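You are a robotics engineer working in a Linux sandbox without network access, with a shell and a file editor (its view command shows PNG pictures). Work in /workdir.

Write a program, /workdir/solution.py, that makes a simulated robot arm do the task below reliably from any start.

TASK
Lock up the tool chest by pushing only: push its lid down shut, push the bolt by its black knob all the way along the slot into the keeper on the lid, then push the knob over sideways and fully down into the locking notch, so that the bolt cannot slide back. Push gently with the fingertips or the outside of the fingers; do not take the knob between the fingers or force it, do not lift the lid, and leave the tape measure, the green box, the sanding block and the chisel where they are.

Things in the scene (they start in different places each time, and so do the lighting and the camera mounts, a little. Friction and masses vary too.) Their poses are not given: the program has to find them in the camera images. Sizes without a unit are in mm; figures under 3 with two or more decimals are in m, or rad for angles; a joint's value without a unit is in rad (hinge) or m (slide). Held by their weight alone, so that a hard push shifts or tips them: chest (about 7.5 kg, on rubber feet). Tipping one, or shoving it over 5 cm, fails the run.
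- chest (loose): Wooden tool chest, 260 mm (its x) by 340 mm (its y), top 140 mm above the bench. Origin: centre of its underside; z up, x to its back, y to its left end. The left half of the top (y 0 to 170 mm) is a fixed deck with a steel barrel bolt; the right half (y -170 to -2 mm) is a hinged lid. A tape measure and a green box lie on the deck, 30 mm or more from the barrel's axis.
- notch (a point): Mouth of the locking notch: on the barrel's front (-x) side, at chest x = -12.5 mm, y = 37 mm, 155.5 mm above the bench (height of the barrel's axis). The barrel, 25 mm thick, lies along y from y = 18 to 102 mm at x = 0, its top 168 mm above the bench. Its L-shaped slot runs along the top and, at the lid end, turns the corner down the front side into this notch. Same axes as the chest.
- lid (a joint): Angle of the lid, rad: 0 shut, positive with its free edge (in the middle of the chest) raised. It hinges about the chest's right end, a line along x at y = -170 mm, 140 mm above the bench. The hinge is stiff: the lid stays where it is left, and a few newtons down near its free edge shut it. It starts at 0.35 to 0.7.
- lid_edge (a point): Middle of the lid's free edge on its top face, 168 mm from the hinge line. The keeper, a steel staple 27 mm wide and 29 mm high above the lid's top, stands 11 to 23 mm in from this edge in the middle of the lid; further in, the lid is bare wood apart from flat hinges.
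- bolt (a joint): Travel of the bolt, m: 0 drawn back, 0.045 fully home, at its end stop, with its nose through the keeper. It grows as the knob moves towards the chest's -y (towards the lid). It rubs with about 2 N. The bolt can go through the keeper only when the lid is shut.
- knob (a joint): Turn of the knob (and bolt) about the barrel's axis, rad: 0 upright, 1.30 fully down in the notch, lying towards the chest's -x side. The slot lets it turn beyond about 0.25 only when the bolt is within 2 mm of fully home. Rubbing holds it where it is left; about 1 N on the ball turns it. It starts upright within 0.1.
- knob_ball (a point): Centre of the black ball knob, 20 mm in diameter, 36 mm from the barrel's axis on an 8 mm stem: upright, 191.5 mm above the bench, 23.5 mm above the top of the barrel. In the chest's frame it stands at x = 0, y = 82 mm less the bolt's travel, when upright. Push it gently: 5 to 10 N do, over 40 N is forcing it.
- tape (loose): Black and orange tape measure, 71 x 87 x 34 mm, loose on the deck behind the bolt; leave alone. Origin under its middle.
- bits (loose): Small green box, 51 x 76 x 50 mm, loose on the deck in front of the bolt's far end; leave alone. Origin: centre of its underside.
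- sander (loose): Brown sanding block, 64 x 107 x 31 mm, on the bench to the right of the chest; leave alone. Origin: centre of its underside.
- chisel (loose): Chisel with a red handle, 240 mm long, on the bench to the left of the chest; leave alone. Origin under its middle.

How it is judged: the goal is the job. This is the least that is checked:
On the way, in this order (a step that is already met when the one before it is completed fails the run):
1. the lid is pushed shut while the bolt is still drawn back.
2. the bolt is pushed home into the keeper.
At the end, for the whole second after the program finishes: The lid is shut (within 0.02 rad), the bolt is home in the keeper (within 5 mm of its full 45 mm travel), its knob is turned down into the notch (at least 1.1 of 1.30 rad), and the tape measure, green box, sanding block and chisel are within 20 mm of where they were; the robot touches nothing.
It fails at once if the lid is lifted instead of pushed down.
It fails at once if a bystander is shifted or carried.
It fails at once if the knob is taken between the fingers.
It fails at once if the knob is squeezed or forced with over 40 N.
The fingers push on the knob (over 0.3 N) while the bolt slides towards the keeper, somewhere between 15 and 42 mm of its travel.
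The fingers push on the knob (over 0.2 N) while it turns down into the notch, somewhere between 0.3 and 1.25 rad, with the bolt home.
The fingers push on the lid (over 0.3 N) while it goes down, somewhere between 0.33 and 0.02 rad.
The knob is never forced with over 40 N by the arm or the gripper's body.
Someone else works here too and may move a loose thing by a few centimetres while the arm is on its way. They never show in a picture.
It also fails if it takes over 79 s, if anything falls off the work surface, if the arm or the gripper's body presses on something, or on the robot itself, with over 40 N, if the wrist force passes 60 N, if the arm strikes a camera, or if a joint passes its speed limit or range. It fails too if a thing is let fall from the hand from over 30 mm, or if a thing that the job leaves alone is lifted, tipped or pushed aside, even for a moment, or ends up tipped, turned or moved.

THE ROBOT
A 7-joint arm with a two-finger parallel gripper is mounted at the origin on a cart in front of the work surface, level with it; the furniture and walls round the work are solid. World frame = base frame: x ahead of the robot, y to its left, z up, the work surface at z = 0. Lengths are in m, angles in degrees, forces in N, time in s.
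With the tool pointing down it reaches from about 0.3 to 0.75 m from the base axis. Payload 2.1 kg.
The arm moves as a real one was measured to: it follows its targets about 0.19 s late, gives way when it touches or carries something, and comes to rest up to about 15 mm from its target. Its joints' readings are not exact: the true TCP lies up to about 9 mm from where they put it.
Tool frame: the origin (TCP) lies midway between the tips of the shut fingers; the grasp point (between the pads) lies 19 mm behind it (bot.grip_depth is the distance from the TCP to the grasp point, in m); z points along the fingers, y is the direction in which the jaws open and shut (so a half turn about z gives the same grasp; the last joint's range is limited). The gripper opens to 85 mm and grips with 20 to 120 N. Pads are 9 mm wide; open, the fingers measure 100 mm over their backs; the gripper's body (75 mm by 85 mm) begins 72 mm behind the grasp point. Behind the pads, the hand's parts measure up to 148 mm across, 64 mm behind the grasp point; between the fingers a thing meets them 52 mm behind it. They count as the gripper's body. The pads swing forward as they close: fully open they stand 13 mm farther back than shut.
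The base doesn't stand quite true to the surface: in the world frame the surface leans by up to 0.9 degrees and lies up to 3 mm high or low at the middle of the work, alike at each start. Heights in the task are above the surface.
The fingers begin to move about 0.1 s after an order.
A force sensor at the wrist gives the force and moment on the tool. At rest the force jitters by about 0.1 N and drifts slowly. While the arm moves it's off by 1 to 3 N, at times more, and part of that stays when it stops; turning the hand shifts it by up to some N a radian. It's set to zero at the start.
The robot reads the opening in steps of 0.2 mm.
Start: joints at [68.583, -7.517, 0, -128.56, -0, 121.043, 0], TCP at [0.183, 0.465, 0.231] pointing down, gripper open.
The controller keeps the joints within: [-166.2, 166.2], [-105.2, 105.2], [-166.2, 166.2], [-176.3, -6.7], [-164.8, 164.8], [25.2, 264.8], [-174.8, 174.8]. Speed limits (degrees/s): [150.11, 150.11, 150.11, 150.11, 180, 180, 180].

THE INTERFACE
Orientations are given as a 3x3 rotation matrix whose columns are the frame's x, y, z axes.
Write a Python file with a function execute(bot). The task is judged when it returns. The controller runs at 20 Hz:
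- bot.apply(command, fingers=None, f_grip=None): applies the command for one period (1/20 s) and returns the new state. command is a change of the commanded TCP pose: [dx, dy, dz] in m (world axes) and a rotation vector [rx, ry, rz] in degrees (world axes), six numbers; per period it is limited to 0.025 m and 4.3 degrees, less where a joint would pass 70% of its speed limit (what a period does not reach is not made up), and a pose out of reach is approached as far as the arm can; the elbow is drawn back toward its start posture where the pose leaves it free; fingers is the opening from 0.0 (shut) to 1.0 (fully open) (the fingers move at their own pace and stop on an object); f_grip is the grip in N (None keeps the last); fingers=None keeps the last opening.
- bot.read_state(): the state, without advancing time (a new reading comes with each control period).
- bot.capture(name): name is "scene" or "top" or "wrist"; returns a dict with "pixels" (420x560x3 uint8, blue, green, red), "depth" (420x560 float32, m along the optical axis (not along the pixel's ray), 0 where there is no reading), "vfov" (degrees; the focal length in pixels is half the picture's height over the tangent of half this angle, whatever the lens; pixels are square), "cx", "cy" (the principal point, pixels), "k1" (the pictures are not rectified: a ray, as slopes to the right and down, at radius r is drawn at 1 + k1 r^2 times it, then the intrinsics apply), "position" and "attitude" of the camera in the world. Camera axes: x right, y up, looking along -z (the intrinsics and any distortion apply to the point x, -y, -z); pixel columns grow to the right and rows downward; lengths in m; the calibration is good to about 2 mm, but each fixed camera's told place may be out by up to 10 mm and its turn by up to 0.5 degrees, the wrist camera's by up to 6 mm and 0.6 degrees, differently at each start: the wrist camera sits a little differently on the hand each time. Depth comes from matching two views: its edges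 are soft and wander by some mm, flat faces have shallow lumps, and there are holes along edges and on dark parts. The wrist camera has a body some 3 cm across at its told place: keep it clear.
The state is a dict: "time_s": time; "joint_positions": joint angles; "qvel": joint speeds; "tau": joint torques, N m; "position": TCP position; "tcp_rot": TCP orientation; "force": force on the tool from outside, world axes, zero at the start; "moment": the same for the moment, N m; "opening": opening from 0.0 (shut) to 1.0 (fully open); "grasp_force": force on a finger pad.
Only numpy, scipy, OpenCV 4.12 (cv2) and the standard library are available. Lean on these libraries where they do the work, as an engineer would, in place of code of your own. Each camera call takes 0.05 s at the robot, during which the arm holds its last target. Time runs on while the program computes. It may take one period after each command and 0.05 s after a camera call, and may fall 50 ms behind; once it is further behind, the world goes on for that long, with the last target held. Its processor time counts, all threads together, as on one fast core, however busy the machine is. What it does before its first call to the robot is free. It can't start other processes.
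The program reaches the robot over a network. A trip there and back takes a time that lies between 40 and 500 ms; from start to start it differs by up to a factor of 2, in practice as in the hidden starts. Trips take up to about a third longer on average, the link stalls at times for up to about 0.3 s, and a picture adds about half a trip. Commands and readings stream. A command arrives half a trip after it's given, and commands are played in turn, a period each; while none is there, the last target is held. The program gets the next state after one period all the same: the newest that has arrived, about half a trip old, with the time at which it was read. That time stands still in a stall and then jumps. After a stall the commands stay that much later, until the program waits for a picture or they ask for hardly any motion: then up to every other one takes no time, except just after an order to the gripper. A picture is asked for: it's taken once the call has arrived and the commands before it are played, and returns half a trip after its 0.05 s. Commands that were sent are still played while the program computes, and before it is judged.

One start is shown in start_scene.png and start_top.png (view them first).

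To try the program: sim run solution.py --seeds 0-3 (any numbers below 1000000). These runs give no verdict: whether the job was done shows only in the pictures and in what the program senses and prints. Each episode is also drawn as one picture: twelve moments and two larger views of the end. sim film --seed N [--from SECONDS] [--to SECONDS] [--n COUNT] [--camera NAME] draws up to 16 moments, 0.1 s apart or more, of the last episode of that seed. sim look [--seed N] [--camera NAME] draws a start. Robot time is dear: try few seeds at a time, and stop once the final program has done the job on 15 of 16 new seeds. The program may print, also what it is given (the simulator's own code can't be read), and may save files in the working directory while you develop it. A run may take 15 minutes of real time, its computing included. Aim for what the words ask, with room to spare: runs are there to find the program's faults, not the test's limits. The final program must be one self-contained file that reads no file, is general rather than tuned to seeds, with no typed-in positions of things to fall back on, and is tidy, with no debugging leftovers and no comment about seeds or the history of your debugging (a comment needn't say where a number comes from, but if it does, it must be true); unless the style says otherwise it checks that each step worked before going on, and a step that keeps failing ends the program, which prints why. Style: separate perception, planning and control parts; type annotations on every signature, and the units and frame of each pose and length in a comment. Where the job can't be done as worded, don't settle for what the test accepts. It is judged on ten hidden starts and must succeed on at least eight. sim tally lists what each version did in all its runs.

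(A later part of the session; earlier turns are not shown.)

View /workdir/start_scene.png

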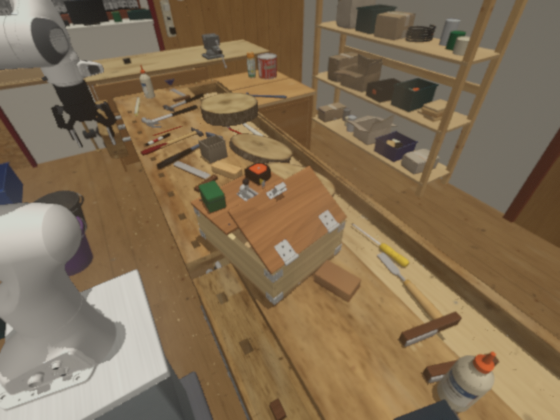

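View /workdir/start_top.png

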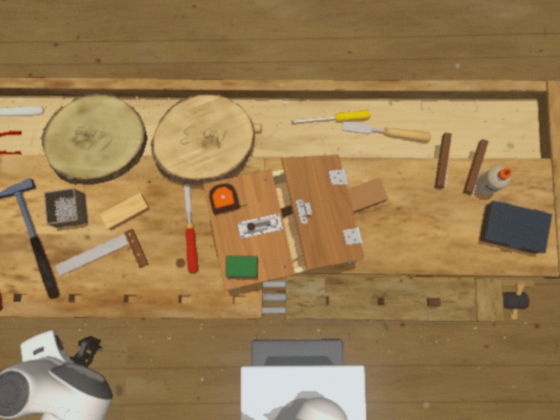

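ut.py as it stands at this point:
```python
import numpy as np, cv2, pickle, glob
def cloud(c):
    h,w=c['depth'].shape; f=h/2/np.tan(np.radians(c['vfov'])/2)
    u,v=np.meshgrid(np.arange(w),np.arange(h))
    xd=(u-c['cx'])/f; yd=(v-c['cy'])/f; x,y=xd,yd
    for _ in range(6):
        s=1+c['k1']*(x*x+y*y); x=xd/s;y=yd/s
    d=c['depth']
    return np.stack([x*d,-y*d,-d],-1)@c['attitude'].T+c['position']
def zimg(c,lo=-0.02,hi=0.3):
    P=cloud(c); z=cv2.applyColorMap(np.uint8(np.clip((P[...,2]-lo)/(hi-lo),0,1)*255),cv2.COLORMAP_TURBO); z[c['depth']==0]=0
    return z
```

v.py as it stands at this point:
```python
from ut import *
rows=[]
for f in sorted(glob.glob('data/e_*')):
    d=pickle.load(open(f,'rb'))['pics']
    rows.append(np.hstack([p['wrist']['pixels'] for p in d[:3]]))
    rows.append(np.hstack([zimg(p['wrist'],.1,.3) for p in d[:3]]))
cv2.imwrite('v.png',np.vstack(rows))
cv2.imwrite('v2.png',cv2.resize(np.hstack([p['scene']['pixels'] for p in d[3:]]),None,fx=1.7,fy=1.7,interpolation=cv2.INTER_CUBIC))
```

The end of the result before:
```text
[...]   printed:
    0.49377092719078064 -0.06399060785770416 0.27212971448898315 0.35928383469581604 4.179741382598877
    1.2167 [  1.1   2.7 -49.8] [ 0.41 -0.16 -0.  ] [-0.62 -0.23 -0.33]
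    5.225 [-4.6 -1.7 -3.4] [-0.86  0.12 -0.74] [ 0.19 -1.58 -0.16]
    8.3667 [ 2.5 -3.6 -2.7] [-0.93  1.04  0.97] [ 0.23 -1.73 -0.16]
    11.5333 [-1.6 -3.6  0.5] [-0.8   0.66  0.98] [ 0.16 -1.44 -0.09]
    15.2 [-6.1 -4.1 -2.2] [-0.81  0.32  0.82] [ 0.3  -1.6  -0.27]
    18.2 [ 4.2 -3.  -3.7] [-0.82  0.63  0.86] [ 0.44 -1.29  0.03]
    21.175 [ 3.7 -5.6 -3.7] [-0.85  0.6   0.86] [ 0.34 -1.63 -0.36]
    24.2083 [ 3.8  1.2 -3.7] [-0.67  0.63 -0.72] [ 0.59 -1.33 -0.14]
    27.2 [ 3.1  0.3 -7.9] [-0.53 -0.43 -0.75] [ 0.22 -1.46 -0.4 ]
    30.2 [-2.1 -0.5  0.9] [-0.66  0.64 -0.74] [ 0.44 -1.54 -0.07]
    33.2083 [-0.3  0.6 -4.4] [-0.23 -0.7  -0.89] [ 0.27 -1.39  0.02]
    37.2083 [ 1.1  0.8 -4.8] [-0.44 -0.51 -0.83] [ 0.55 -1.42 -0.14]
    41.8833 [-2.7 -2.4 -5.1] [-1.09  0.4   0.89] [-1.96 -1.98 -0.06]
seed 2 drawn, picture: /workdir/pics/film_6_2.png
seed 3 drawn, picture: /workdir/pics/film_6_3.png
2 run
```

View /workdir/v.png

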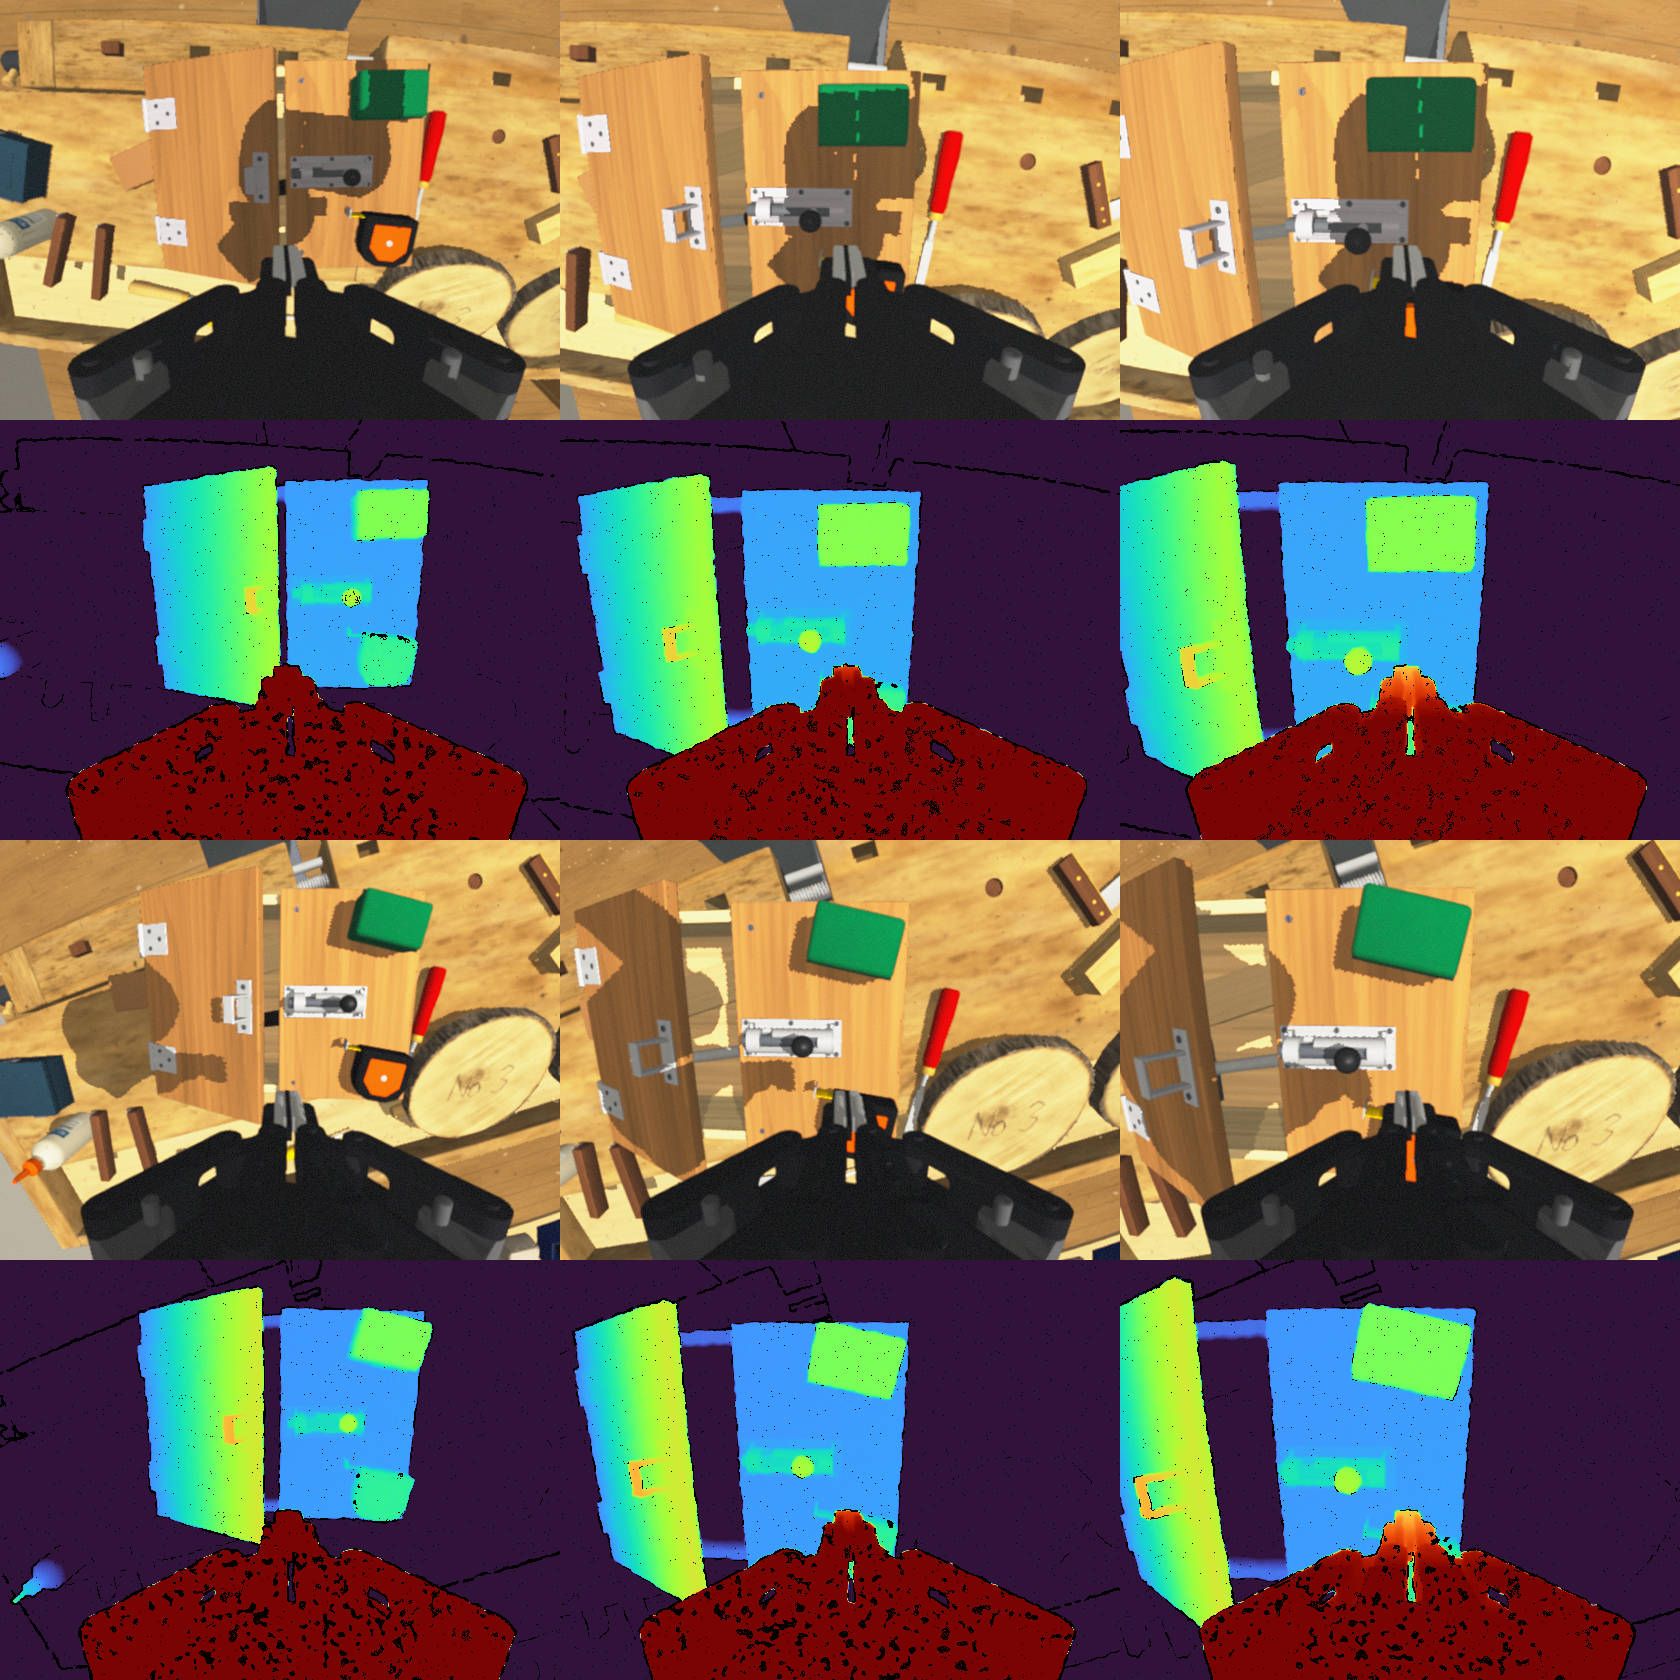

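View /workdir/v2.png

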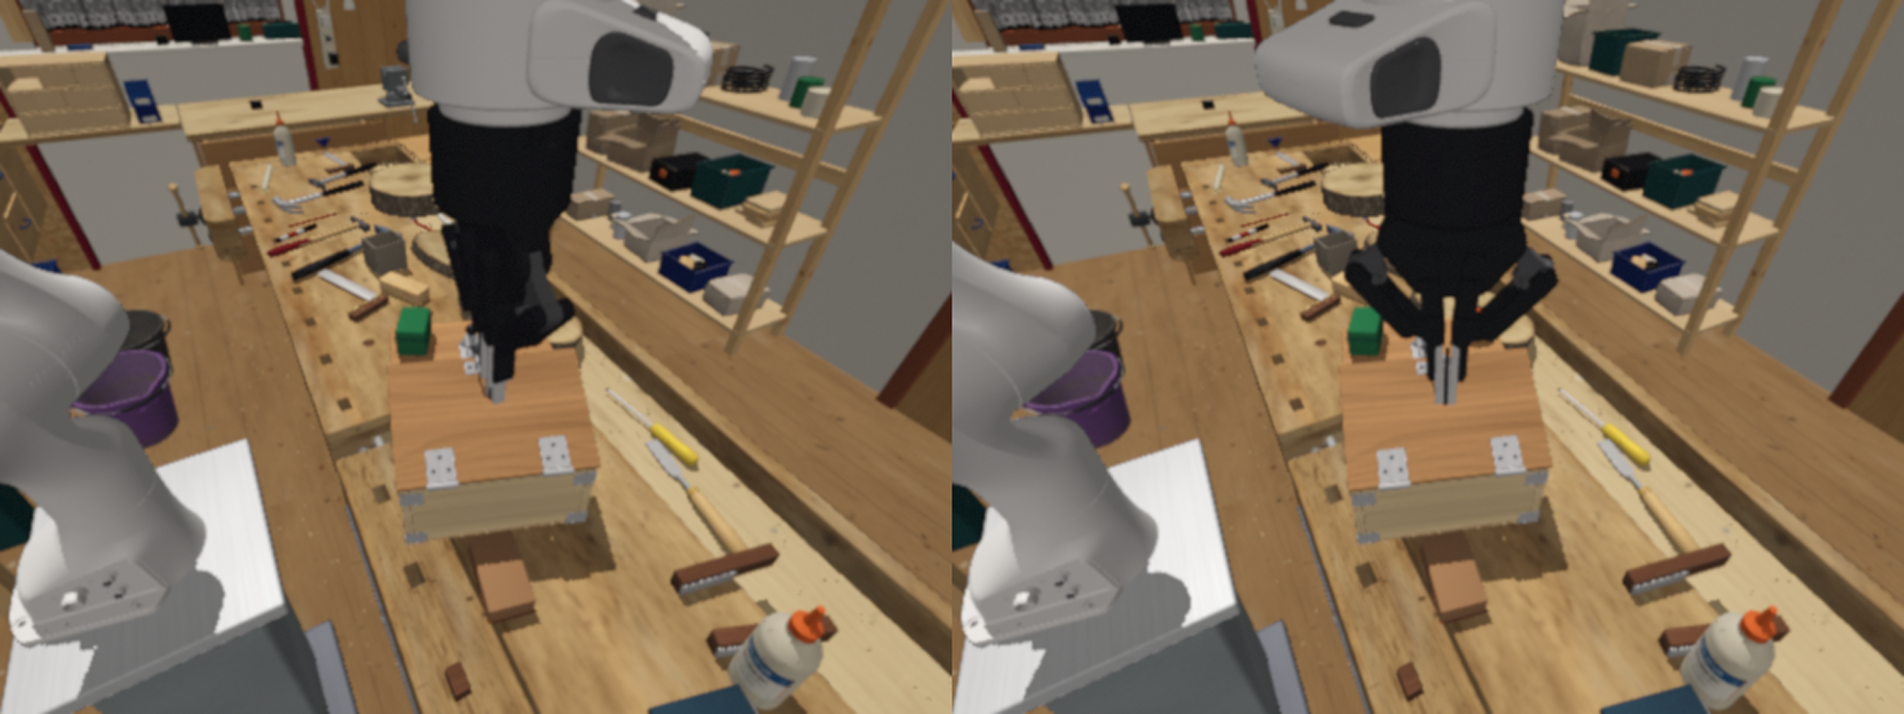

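```bash
cd /workdir; python3 -c "import matplotlib; print(matplotlib.__version__)"; cat > v.py <<'E'
from ut import *
np.set_printoptions(precision=1,suppress=True,linewidth=200)
rows=[]
for f in sorted(glob.glob('data/e_*')):
    D=pickle.load(open(f,'rb')); d=D['pics']
    for p in (d[0],d[2]):
        c=p['wrist']; s=p['state']; T=(cloud(c)-s['position'])@s['tcp_rot']*1000
        print('cam',(c['position']-s['position'])@s['tcp_rot']*1000)
        m=(c['depth']>0)&(T[...,2]<12)&(T[...,2]>-70)&(abs(T[...,1])<35)&(abs(T[...,0])<35)
        q=T[m]
        for z in range(10,-50,-4):
            k=q[(q[:,2]<=z)&(q[:,2]>z-4)]
            if len(k)>3: print(z,len(k),np.percentile(k[:,0],[5,50,95]),np.percentile(k[:,1],[1,50,99]))
        a=np.full((480,960,3),(255,200,200),np.uint8)
        for k,col in zip(q,c['pixels'][m]):
            cv2.circle(a,(int(240+k[0]*6),int(400+k[2]*6)),2,col.tolist(),-1); cv2.circle(a,(int(720+k[1]*6),int(400+k[2]*6)),2,col.tolist(),-1)
        for x in(240,720): cv2.drawMarker(a,(x,400),(0,0,255))
        dz=cv2.applyColorMap(np.uint8(np.clip((c['depth']-.14)/.08,0,1)*255),cv2.COLORMAP_TURBO)
        rows.append(np.hstack([cv2.resize(im[220:300,245:325],None,fx=6,fy=6,interpolation=0) for im in (c['pixels'],dz)]+[a]))
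cv2.imwrite('v.png',np.vstack(rows))
for cp,cR,s in D['log'][200:560:4]:
    print('%.2f'%s['time_s'],(cp-D['o'])@D['C']*1000,(s['position']-D['o'])@D['C']*1000,s['force'],s['qvel'])
E
python3 v.py
```

View /workdir/v.png

```text
cam [ -70.9    4.8 -170.8]
10 5 [-0.   0.8 21.8] [-24.7  -0.9   5.6]
6 9 [-1.6 -1.2 16.8] [-16.4  -0.   16.4]
2 10 [-3.2 -1.7 10. ] [-20.    1.3   7.4]
-2 19 [-5.  -4.3 17. ] [-18.8  -3.4  10.8]
-6 42 [-5.3 -4.9  1.6] [-18.3  -1.5   9.3]
-10 43 [-6.5 -5.1 11.4] [-19.7  -2.    5.1]
-14 48 [-7.  -5.   1.2] [-17.3  -1.8   9.4]
-18 61 [-8.6 -5.1  8.7] [-32.6  -0.5  18.9]
-22 72 [-9.6 -6.1 -2.9] [-14.7  -2.   20.9]
-26 109 [-9.8 -7.2  7.8] [-15.8  -1.3  23.2]
-30 150 [-10.   -7.5  -4.7] [-16.   -1.7  20.4]
-34 202 [-9.9 -7.5  3.1] [-15.6  -1.5  21.6]
-38 236 [-9.9 -7.3  1.5] [-14.4  -2.3  26.3]
-42 199 [-10.   -7.7   2.5] [-14.5  -1.7  12.7]
-46 186 [-10.1  -8.    1.5] [-16.4  -1.1  26.6]
cam [ -70.9    4.9 -170.6]
10 6 [-0.7  4.8 22.8] [-17.6   0.4  18.5]
6 13 [-1.5 -0.7 11.2] [-19.9   3.3  14. ]
2 11 [-3.4 -2.7 15. ] [-16.   -5.2   6. ]
-2 19 [-4.4 -4.   5.5] [-19.4  -0.8  12.3]
-6 40 [-5.3 -4.8  0.5] [-17.5  -0.7   9.1]
-10 42 [-6.  -5.2 -1.6] [-13.5  -0.9  11.3]
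-14 43 [-7.3 -5.2 -1.5] [-9.4 -0.5 12.1]
-18 68 [-8.4 -5.   1.5] [-15.8  -0.1  13.7]
-22 78 [-9.7 -5.9 -2.3] [-15.3  -3.    9.2]
-26 111 [-9.7 -7.4 -4.6] [-14.3  -1.8  12. ]
-30 145 [-9.8 -7.5  6.9] [-28.5  -2.1  12.7]
-34 194 [-9.9 -7.5 -2.9] [-13.2  -0.6  13.6]
-38 231 [-9.8 -7.4  0.6] [-19.5  -2.2  13.8]
-42 210 [-9.9 -7.7 -0.3] [-13.5  -1.6  12.3]
-46 200 [-9.9 -8.2  1.7] [-32.1  -0.5  13.4]
cam [ -70.9    4.9 -170.7]
6 9 [ 1.6  3.1 12.2] [-19.   -2.    5.1]
2 24 [-0.2  0.2 20.7] [-30.   -2.1  12.6]
-2 45 [-0.6 -0.2  0.7] [-13.3  -2.3   4.5]
-6 45 [-1.6 -0.1  0.6] [-14.8  -1.5   4.8]
-10 38 [-2.6 -0.1  0.6] [-9.6 -2.   4.3]
-14 53 [-4.2 -0.2  8. ] [-26.6  -2.3   6.5]
-18 73 [-5.  -1.5 11.7] [-18.5  -1.7  20.7]
-22 103 [-5.1 -2.6 12.1] [-17.   -2.6  31.9]
-26 127 [-5.1 -2.9  9.6] [-21.1  -3.5  13.7]
-30 165 [-5.2 -2.9  1.4] [-14.5  -1.4  14.9]
-34 234 [-5.1 -2.5  6.5] [-18.4  -2.3  11. ]
-38 179 [-5.3 -2.9  5.7] [-14.3  -2.   16.3]
-42 242 [-5.3 -2.8  7.4] [-14.2  -1.3  16.5]
-46 130 [-5.3 -4.2  3.9] [-25.5  -4.5  22.9]
cam [ -70.9    4.9 -170.6]
10 15 [ 2.9  3.5 16.7] [-24.4  -0.7  10.4]
6 9 [ 1.2  1.9 10.3] [-18.7  -1.2   5.6]
2 23 [-0.2  0.5 13.2] [-17.5  -1.6   5.2]
-2 52 [-0.5 -0.2  3.2] [-14.2  -2.1   5.5]
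-6 45 [-1.8  0.   6.8] [-17.6  -2.3   8.2]
-10 50 [-2.4  0.2  2.3] [-15.6  -1.    9. ]
-14 63 [-4.1  0.   6.1] [-17.9  -1.7  33. ]
-18 81 [-4.9 -0.6  6.7] [-32.4  -2.1  15.2]
-22 106 [-5.1 -2.5  0.5] [-14.3  -2.4  11.8]
-26 165 [-5.1 -2.8 12.1] [-19.5  -1.7  12.3]
-30 179 [-4.9 -2.7  5.3] [-21.5  -1.1  11.7]
-34 227 [-4.9 -2.2  6.4] [-18.   -1.   12.1]
-38 202 [-4.9 -2.9  7.6] [-26.8  -2.3  29.4]
-42 200 [-5.  -3.1  5.6] [-11.8  -0.7  30.4]
-46 103 [-5.4 -4.3  8.1] [-27.1  -0.   31.8]
12.07 [  0. 115. 225.] [ -0.2 110.6 225.3] [-2.2 -1.  -0. ] [-0.1  0.   0.   0.1 -0.   0.  -0. ]
12.28 [  0.8 115.  225. ] [ -0.2 110.7 225.3] [-2.3 -1.   0.2] [-0.2  0.2  0.  -0.   0.   0.2  0. ]
12.47 [  2.4 115.  225. ] [ -0.1 110.6 225.3] [-2.3 -1.   0.1] [-0.4  0.1  0.2 -0.1  0.2  0.1 -0.1]
12.68 [  4.8 115.  225. ] [  0.2 110.3 225.4] [-2.4 -0.9  0.3] [-0.4  0.2  0.2  0.2  0.   0.3  0. ]
12.88 [  7.7 115.  225. ] [  0.8 109.7 225. ] [-2.2 -0.7  0.3] [-0.6  0.4 -0.  -0.1  0.1  0.5 -0.1]
13.08 [ 10.8 115.  225. ] [  1.7 109.1 224.1] [-2.1 -0.9 -0.2] [-0.6  0.6 -0.  -0.  -0.1  0.7 -0. ]
13.28 [ 13.8 115.  225. ] [  3.  108.4 223.2] [-2.1 -0.6 -0.1] [-0.6  1.3 -0.1  1.5 -0.1  0.1 -0. ]
13.47 [ 16.5 115.  225. ] [  5.8 108.4 223.2] [-2.  -0.9 -0.1] [-0.6  2.1  0.2  2.6  0.  -0.1  0. ]
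13.68 [ 18.5 115.  225. ] [  9.  108.6 223.2] [-2.1 -1.   0.1] [-0.6  2.3 -0.1  2.6  0.   0.   0.2]
13.88 [ 19.7 115.  225. ] [ 12.  108.9 223. ] [-2.3 -0.7 -0.1] [-0.5  1.8  0.2  2.2 -0.   0.1 -0. ]
14.08 [ 20. 115. 225.] [ 14.1 109.1 222.8] [-2.2 -0.8 -0.1] [-0.4  1.4  0.2  1.4  0.   0.  -0.1]
14.27 [ 20. 115. 225.] [ 15.3 109.3 222.7] [-2.4 -0.6  0. ] [-0.2  0.4  0.2  0.7 -0.1 -0.1  0.1]
14.47 [ 20. 115. 225.] [ 15.7 109.4 222.7] [-2.4 -0.7  0.1] [-0.2  0.   0.2  0.3 -0.1  0.1 -0.1]
14.68 [ 20. 115. 225.] [ 15.7 109.5 222.7] [-2.2 -0.9 -0. ] [-0.3 -0.   0.3 -0.   0.1  0.1  0. ]
14.88 [ 20. 115. 225.] [ 15.7 109.5 222.7] [-2.3 -0.8 -0.2] [-0.3 -0.1  0.4  0.  -0.   0.2 -0.1]
15.07 [ 20. 115. 225.] [ 15.7 109.6 222.7] [-2.3 -0.8  0. ] [-0.3  0.   0.1 -0.2  0.   0.2  0.1]
15.27 [ 19.2 115.  225. ] [ 15.7 109.6 222.7] [-2.3 -0.8  0.1] [-0.2 -0.2  0.2 -0.1  0.  -0.  -0. ]
15.47 [ 17.6 115.  225. ] [ 15.7 109.6 222.7] [-2.4 -0.9  0.2] [-0.1  0.   0.2 -0.   0.   0.1  0. ]
15.68 [ 15.2 115.  225. ] [ 15.5 110.  222.7] [-2.1 -0.7  0.2] [ 0.  -0.1  0.4 -0.1 -0.1  0.  -0. ]
15.88 [ 12.3 115.  225. ] [ 15.2 110.7 222.7] [-2.2 -0.7  0. ] [-0.1 -0.   0.4 -0.  -0.   0.  -0.1]
16.08 [  9.2 115.  225. ] [ 14.8 111.6 222.7] [-2.5 -0.7  0.3] [ 0.  -0.1  0.6 -0.2  0.1 -0.1 -0.1]
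16.27 [  6.2 115.  225. ] [ 14.3 112.5 222.7] [-2.4 -1.2  0.1] [-0.1 -0.1  0.6 -0.1 -0.   0.1  0. ]
16.47 [  3.5 115.  225. ] [ 13.3 113.2 222.1] [-2.2 -1.3 -0. ] [ 0.   0.   0.6 -0.6  0.1 -0.1 -0. ]
16.67 [  1.5 115.  225. ] [ 11.5 113.5 220.6] [-2.2 -0.8 -0.5] [-0.  -0.5  0.5 -1.4 -0.  -0.1  0.1]
16.79 [  0.3 115.  225. ] [ 10.2 113.5 220.2] [-2.3 -1.1 -0. ] [-0.  -1.4  0.3 -1.9  0.1 -0.  -0. ]
17.07 [ -0. 115. 225.] [  7.3 113.2 220.6] [-2.  -0.8  0.1] [-0.1 -1.3  0.2 -1.3 -0.1  0.2 -0.1]
17.27 [ -0. 115. 225.] [  6.2 112.9 220.8] [-2.2 -0.9 -0. ] [ 0.1 -0.7  0.2 -1.   0.1 -0.   0. ]
17.48 [ -0. 115. 225.] [  5.6 112.8 220.8] [-2.1 -1.  -0.2] [-0.1 -0.2 -0.1 -0.3  0.  -0.   0. ]
17.68 [ -0. 115. 225.] [  5.5 112.7 220.8] [-2.3 -0.9 -0.2] [-0.  -0.1 -0.   0.  -0.2 -0.   0. ]
17.88 [ -0. 115. 225.] [  5.5 112.7 220.8] [-2.1 -1.  -0.1] [ 0.2  0.1  0.1 -0.1  0.  -0.2 -0.1]
18.08 [ -0. 115. 225.] [  5.5 112.7 220.8] [-2.  -0.8 -0.1] [ 0.1  0.1  0.  -0.  -0.1 -0.   0.1]
18.28 [  0.  115.8 225. ] [  5.5 112.7 220.7] [-2.3 -0.8 -0. ] [-0.   0.2 -0.1  0.  -0.1 -0.   0.1]
18.47 [ -0.  117.4 225. ] [  5.5 112.8 220.8] [-2.2 -0.8  0.4] [ 0.1 -0.   0.1 -0.1 -0.1 -0.   0.1]
18.68 [  0.  119.8 225. ] [  5.2 113.5 220.8] [-2.  -1.  -0.1] [ 0.   0.   0.6 -0.1 -0.1 -0.1  0.6]
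18.88 [ -0.  122.7 225. ] [  4.5 114.8 220.8] [-2.2 -0.9 -0.2] [ 0.1  0.1  0.8 -0.   0.   0.   1. ]
18.97 [ -0.  125.8 225. ] [  4.1 115.6 220.8] [-2.1 -0.5 -0.1] [ 0.1 -0.   1.   0.1  0.1 -0.   1.1]
19.27 [ -0.  128.8 225. ] [  2.8 118.5 220.7] [-2.3 -1.1 -0. ] [ 0.  -0.1  0.6  0.1  0.  -0.1  0.6]
19.47 [ -0.  131.5 225. ] [  2.3 119.5 220.7] [-2.  -0.9  0.2] [ 0.  -0.1  0.9 -0.1  0.2 -0.   1. ]
19.68 [ -0.  133.5 225. ] [  1.3 121.6 220.7] [-2.2 -1.1  0. ] [ 0.4 -0.1  0.9 -0.1 -0.  -0.   1.4]
19.88 [ -0.  134.7 225. ] [  0.1 124.  220.7] [-2.8 -0.7  0.2] [ 0.7  0.   0.4  0.  -0.1  0.1  1.2]
20.08 [ -0. 135. 225.] [ -0.8 125.8 220.7] [-2.3 -0.8  0. ] [ 0.7  0.1  0.2  0.1  0.  -0.   0.9]
20.28 [ -0. 135. 225.] [ -1.4 126.9 220.7] [-2.4 -0.9 -0.4] [ 0.3  0.2  0.  -0.2  0.1 -0.1  0.5]
20.48 [ -0. 135. 225.] [ -1.6 127.4 220.7] [-2.2 -0.9  0.1] [ 0.3 -0.1 -0.   0.   0.1 -0.1  0.1]
20.68 [ -0. 135. 225.] [ -1.6 127.4 220.7] [-2.3 -0.9 -0.2] [ 0.  -0.  -0.   0.   0.1 -0.1 -0. ]
20.88 [ -0. 135. 225.] [ -1.7 127.5 220.7] [-2.1 -0.8 -0. ] [-0.1 -0.1 -0.  -0.  -0.1 -0.2  0. ]
21.07 [ -0. 135. 225.] [ -1.7 127.5 220.7] [-2.1 -0.9  0. ] [ 0.1 -0.1 -0.  -0.   0.   0.1 -0. ]
21.28 [ -0.  134.2 225. ] [ -1.7 127.6 220.7] [-2.4 -0.9 -0.1] [-0.   0.1 -0.  -0.   0.   0.  -0. ]
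21.48 [ -0.  132.6 225. ] [ -1.7 127.6 220.7] [-2.4 -0.9  0. ] [ 0.2  0.1  0.1 -0.  -0.1 -0.1  0. ]
21.67 [ -0.  130.2 225. ] [ -1.7 127.6 220.7] [-2.5 -0.9  0.3] [ 0.1 -0.1 -0.1  0.   0.1 -0.  -0.1]
21.88 [ -0.  127.3 225. ] [ -1.7 127.6 220.7] [-2.2 -1.1  0.3] [ 0.   0.  -0.2 -0.1  0.  -0.   0. ]
22.07 [ -0.  124.2 225. ] [ -1.2 126.5 220.7] [-1.9 -1.1  0.1] [ 0.1 -0.  -1.1  0.1 -0.1 -0.1  0.1]
22.28 [ -0.  121.2 225. ] [ -0.1 124.4 220.8] [-2.4 -0.9  0.4] [-0.1 -0.1 -1.1  0.  -0.1  0.1 -0.1]
22.47 [ -0.  118.5 225. ] [  0.8 122.5 220.7] [-2.2 -1.  -0.2] [ 0.1 -0.1 -1.1  0.   0.   0.1  0. ]
22.68 [ -0.  116.5 225. ] [  1.8 120.4 220.7] [-2.4 -0.7  0.2] [-0.5 -0.1 -0.6  0.   0.1  0.  -0. ]
22.88 [ -0.  115.3 225. ] [  2.7 118.6 220.7] [-2.5 -0.6 -0. ] [-0.7 -0.  -0.3  0.   0.1  0.   0. ]
23.07 [ -0. 115. 225.] [  3.4 117.3 220.8] [-2.4 -0.6 -0. ] [-0.3  0.1 -0.1 -0.  -0.   0.  -0. ]
23.28 [ -0. 115. 225.] [  3.7 116.6 220.7] [-2.5 -0.9  0.5] [-0.1  0.1 -0.1  0.1  0.  -0.1  0. ]
23.47 [ -0. 115. 225.] [  3.7 116.5 220.7] [-2.4 -0.8  0.1] [ 0.  -0.1 -0.   0.  -0.1  0.1 -0.1]
23.68 [ -0. 115. 225.] [  3.7 116.5 220.7] [-2.2 -0.7  0.3] [-0.1 -0.   0.1 -0.1 -0.2  0.1  0.1]
23.88 [ -0. 115. 225.] [  3.7 116.5 220.7] [-2.4 -0.9  0.3] [ 0.   0.1 -0.1 -0.   0.2 -0.  -0.1]
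24.08 [ -0. 115. 225.] [  3.8 116.4 220.7] [-2.3 -0.8  0.4] [ 0.  -0.  -0.  -0.  -0.  -0.1 -0.2]
24.24 [ -0.  115.  225.8] [  3.8 116.4 220.7] [-2.4 -0.7  0.2] [ 0.  -0.1 -0.  -0.  -0.2  0.  -0. ]
24.48 [ -0.  115.  227.4] [  3.8 116.3 220.8] [-2.3 -0.9  0.4] [ 0.  -0.1  0.1 -0.1  0.1 -0.  -0.1]
24.68 [ -0.  115.  229.8] [  3.9 116.3 221.5] [-2.3 -1.1  0.2] [ 0.  -0.5 -0.  -0.1  0.   0.   0. ]
24.88 [ -0.  115.  232.7] [  4.2 116.4 223. ] [-2.1 -0.8  0.3] [-0.1 -1.  -0.1 -0.  -0.   0.1 -0. ]
25.06 [ -0.  115.  235.8] [  4.6 116.6 224.9] [-2.5 -0.9 -0.1] [-0.  -1.2  0.1 -0.1 -0.1 -0.1 -0.1]
25.27 [ -0.  115.  238.8] [  5.1 116.8 227.6] [-2.3 -1.1 -0.1] [-0.1 -1.4  0.   0.   0.1 -0.2  0. ]
25.47 [ -0.  115.  241.5] [  5.4 116.9 229.5] [-2.7 -0.8 -0.1] [-0.2 -0.9 -0.1 -0.  -0.  -0.1 -0.1]
25.68 [ -0.  115.  243.5] [  5.4 116.9 231.8] [-2.3 -0.8  0.2] [-0.1 -1.3 -0.1  0.1 -0.2 -1.   0.2]
25.88 [ -0.  115.  244.7] [  4.8 116.5 234. ] [-1.9 -0.9 -0.2] [-0.  -1.3  0.   0.1 -0.  -1.  -0. ]
26.07 [ -0. 115. 245.] [  4.2 116.2 235.8] [-2.5 -1.1  0.2] [-0.  -0.8 -0.1  0.1 -0.  -0.8 -0. ]
26.27 [ -0. 115. 245.] [  3.9 116.  236.9] [-2.6 -0.9  0.1] [ 0.2 -0.4  0.1 -0.1 -0.  -0.4  0.1]
26.37 [ -0. 115. 245.] [  3.8 116.  237.2] [-2.3 -1.  -0.3] [ 0.  -0.1 -0.1  0.1  0.  -0.1 -0. ]
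26.67 [ -0. 115. 245.] [  3.8 115.9 237.2] [-2.2 -1.1  0.1] [ 0.   0.1  0.  -0.  -0.   0.1 -0. ]
26.87 [ -0. 115. 245.] [  3.8 115.9 237.2] [-2.2 -1.  -0.1] [-0.1 -0.1  0.1  0.1  0.   0.2 -0.1]
27.06 [ -0. 115. 245.] [  3.8 115.9 237.2] [-2.4 -0.9  0. ] [-0.1  0.  -0.1  0.1  0.  -0.1 -0.1]
27.27 [ -0.  115.  244.2] [  3.8 115.9 237.2] [-2.4 -1.1 -0. ] [ 0.  -0.   0.1  0.  -0.1 -0.   0.1]
27.48 [ -0.  115.  242.6] [  3.8 115.9 237.2] [-2.3 -0.9 -0.1] [ 0.1 -0.1  0.  -0.  -0.  -0.  -0.1]
27.68 [ -0.  115.  240.2] [  3.8 115.9 237.2] [-2.2 -0.9  0.1] [ 0.1  0.  -0.  -0.  -0.1 -0.  -0.1]
27.88 [ -0.  115.  237.3] [  3.8 115.9 237.2] [-2.3 -1.   0.1] [ 0.  -0.   0.  -0.1 -0.1  0.1  0. ]
28.07 [ -0.  115.  234.2] [  3.8 115.8 237.2] [-2.3 -0.9  0.1] [-0.1  0.   0.  -0.2  0.   0.   0.1]
28.28 [ -0.  115.  231.2] [  2.7 115.3 235.8] [-2.4 -1.2  0.1] [ 0.1  0.   0.1 -1.4 -0.1 -0.   0.1]
28.48 [ -0.  115.  228.5] [  1.  114.5 233.3] [-2.1 -0.3  0.3] [-0.1  0.5 -0.1 -1.1  0.1  0.1 -0.2]
28.68 [ -0.  115.  226.5] [ -0.2 113.9 230.9] [-1.8 -1.   0.2] [-0.1  0.5  0.1 -0.6 -0.2  0.1 -0. ]
28.88 [ -0.  115.  225.3] [ -1.2 113.4 228.7] [-2.4 -0.5 -0. ] [-0.1  0.6 -0.1 -0.5  0.  -0.1  0. ]
29.07 [ -0. 115. 225.] [ -1.6 113.2 227.1] [-2.  -1.1  0.1] [-0.   0.5  0.1 -0.5 -0.1  0.8  0.1]
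29.27 [ -0. 115. 225.] [ -1.6 113.2 225.9] [-2.2 -1.  -0.1] [ 0.1  0.2 -0.  -0.1 -0.   0.4 -0. ]
29.46 [ -0. 115. 225.] [ -1.6 113.2 225.7] [-2.3 -0.9  0. ] [ 0.2  0.1 -0.   0.1  0.1  0.  -0.1]
29.67 [ -0. 115. 225.] [ -1.6 113.2 225.7] [-2.2 -1.   0. ] [ 0.  -0.1 -0.  -0.  -0.1  0.1  0. ]
29.88 [ -0. 115. 225.] [ -1.6 113.2 225.7] [-2.3 -0.9  0.1] [-0.1 -0.1  0.1  0.  -0.  -0.1  0.1]
Traceback (most recent call last):
  File "<string>", line 1, in <module>
    import matplotlib; print(matplotlib.__version__)
    ^^^^^^^^^^^^^^^^^
ModuleNotFoundError: No module named 'matplotlib'
```

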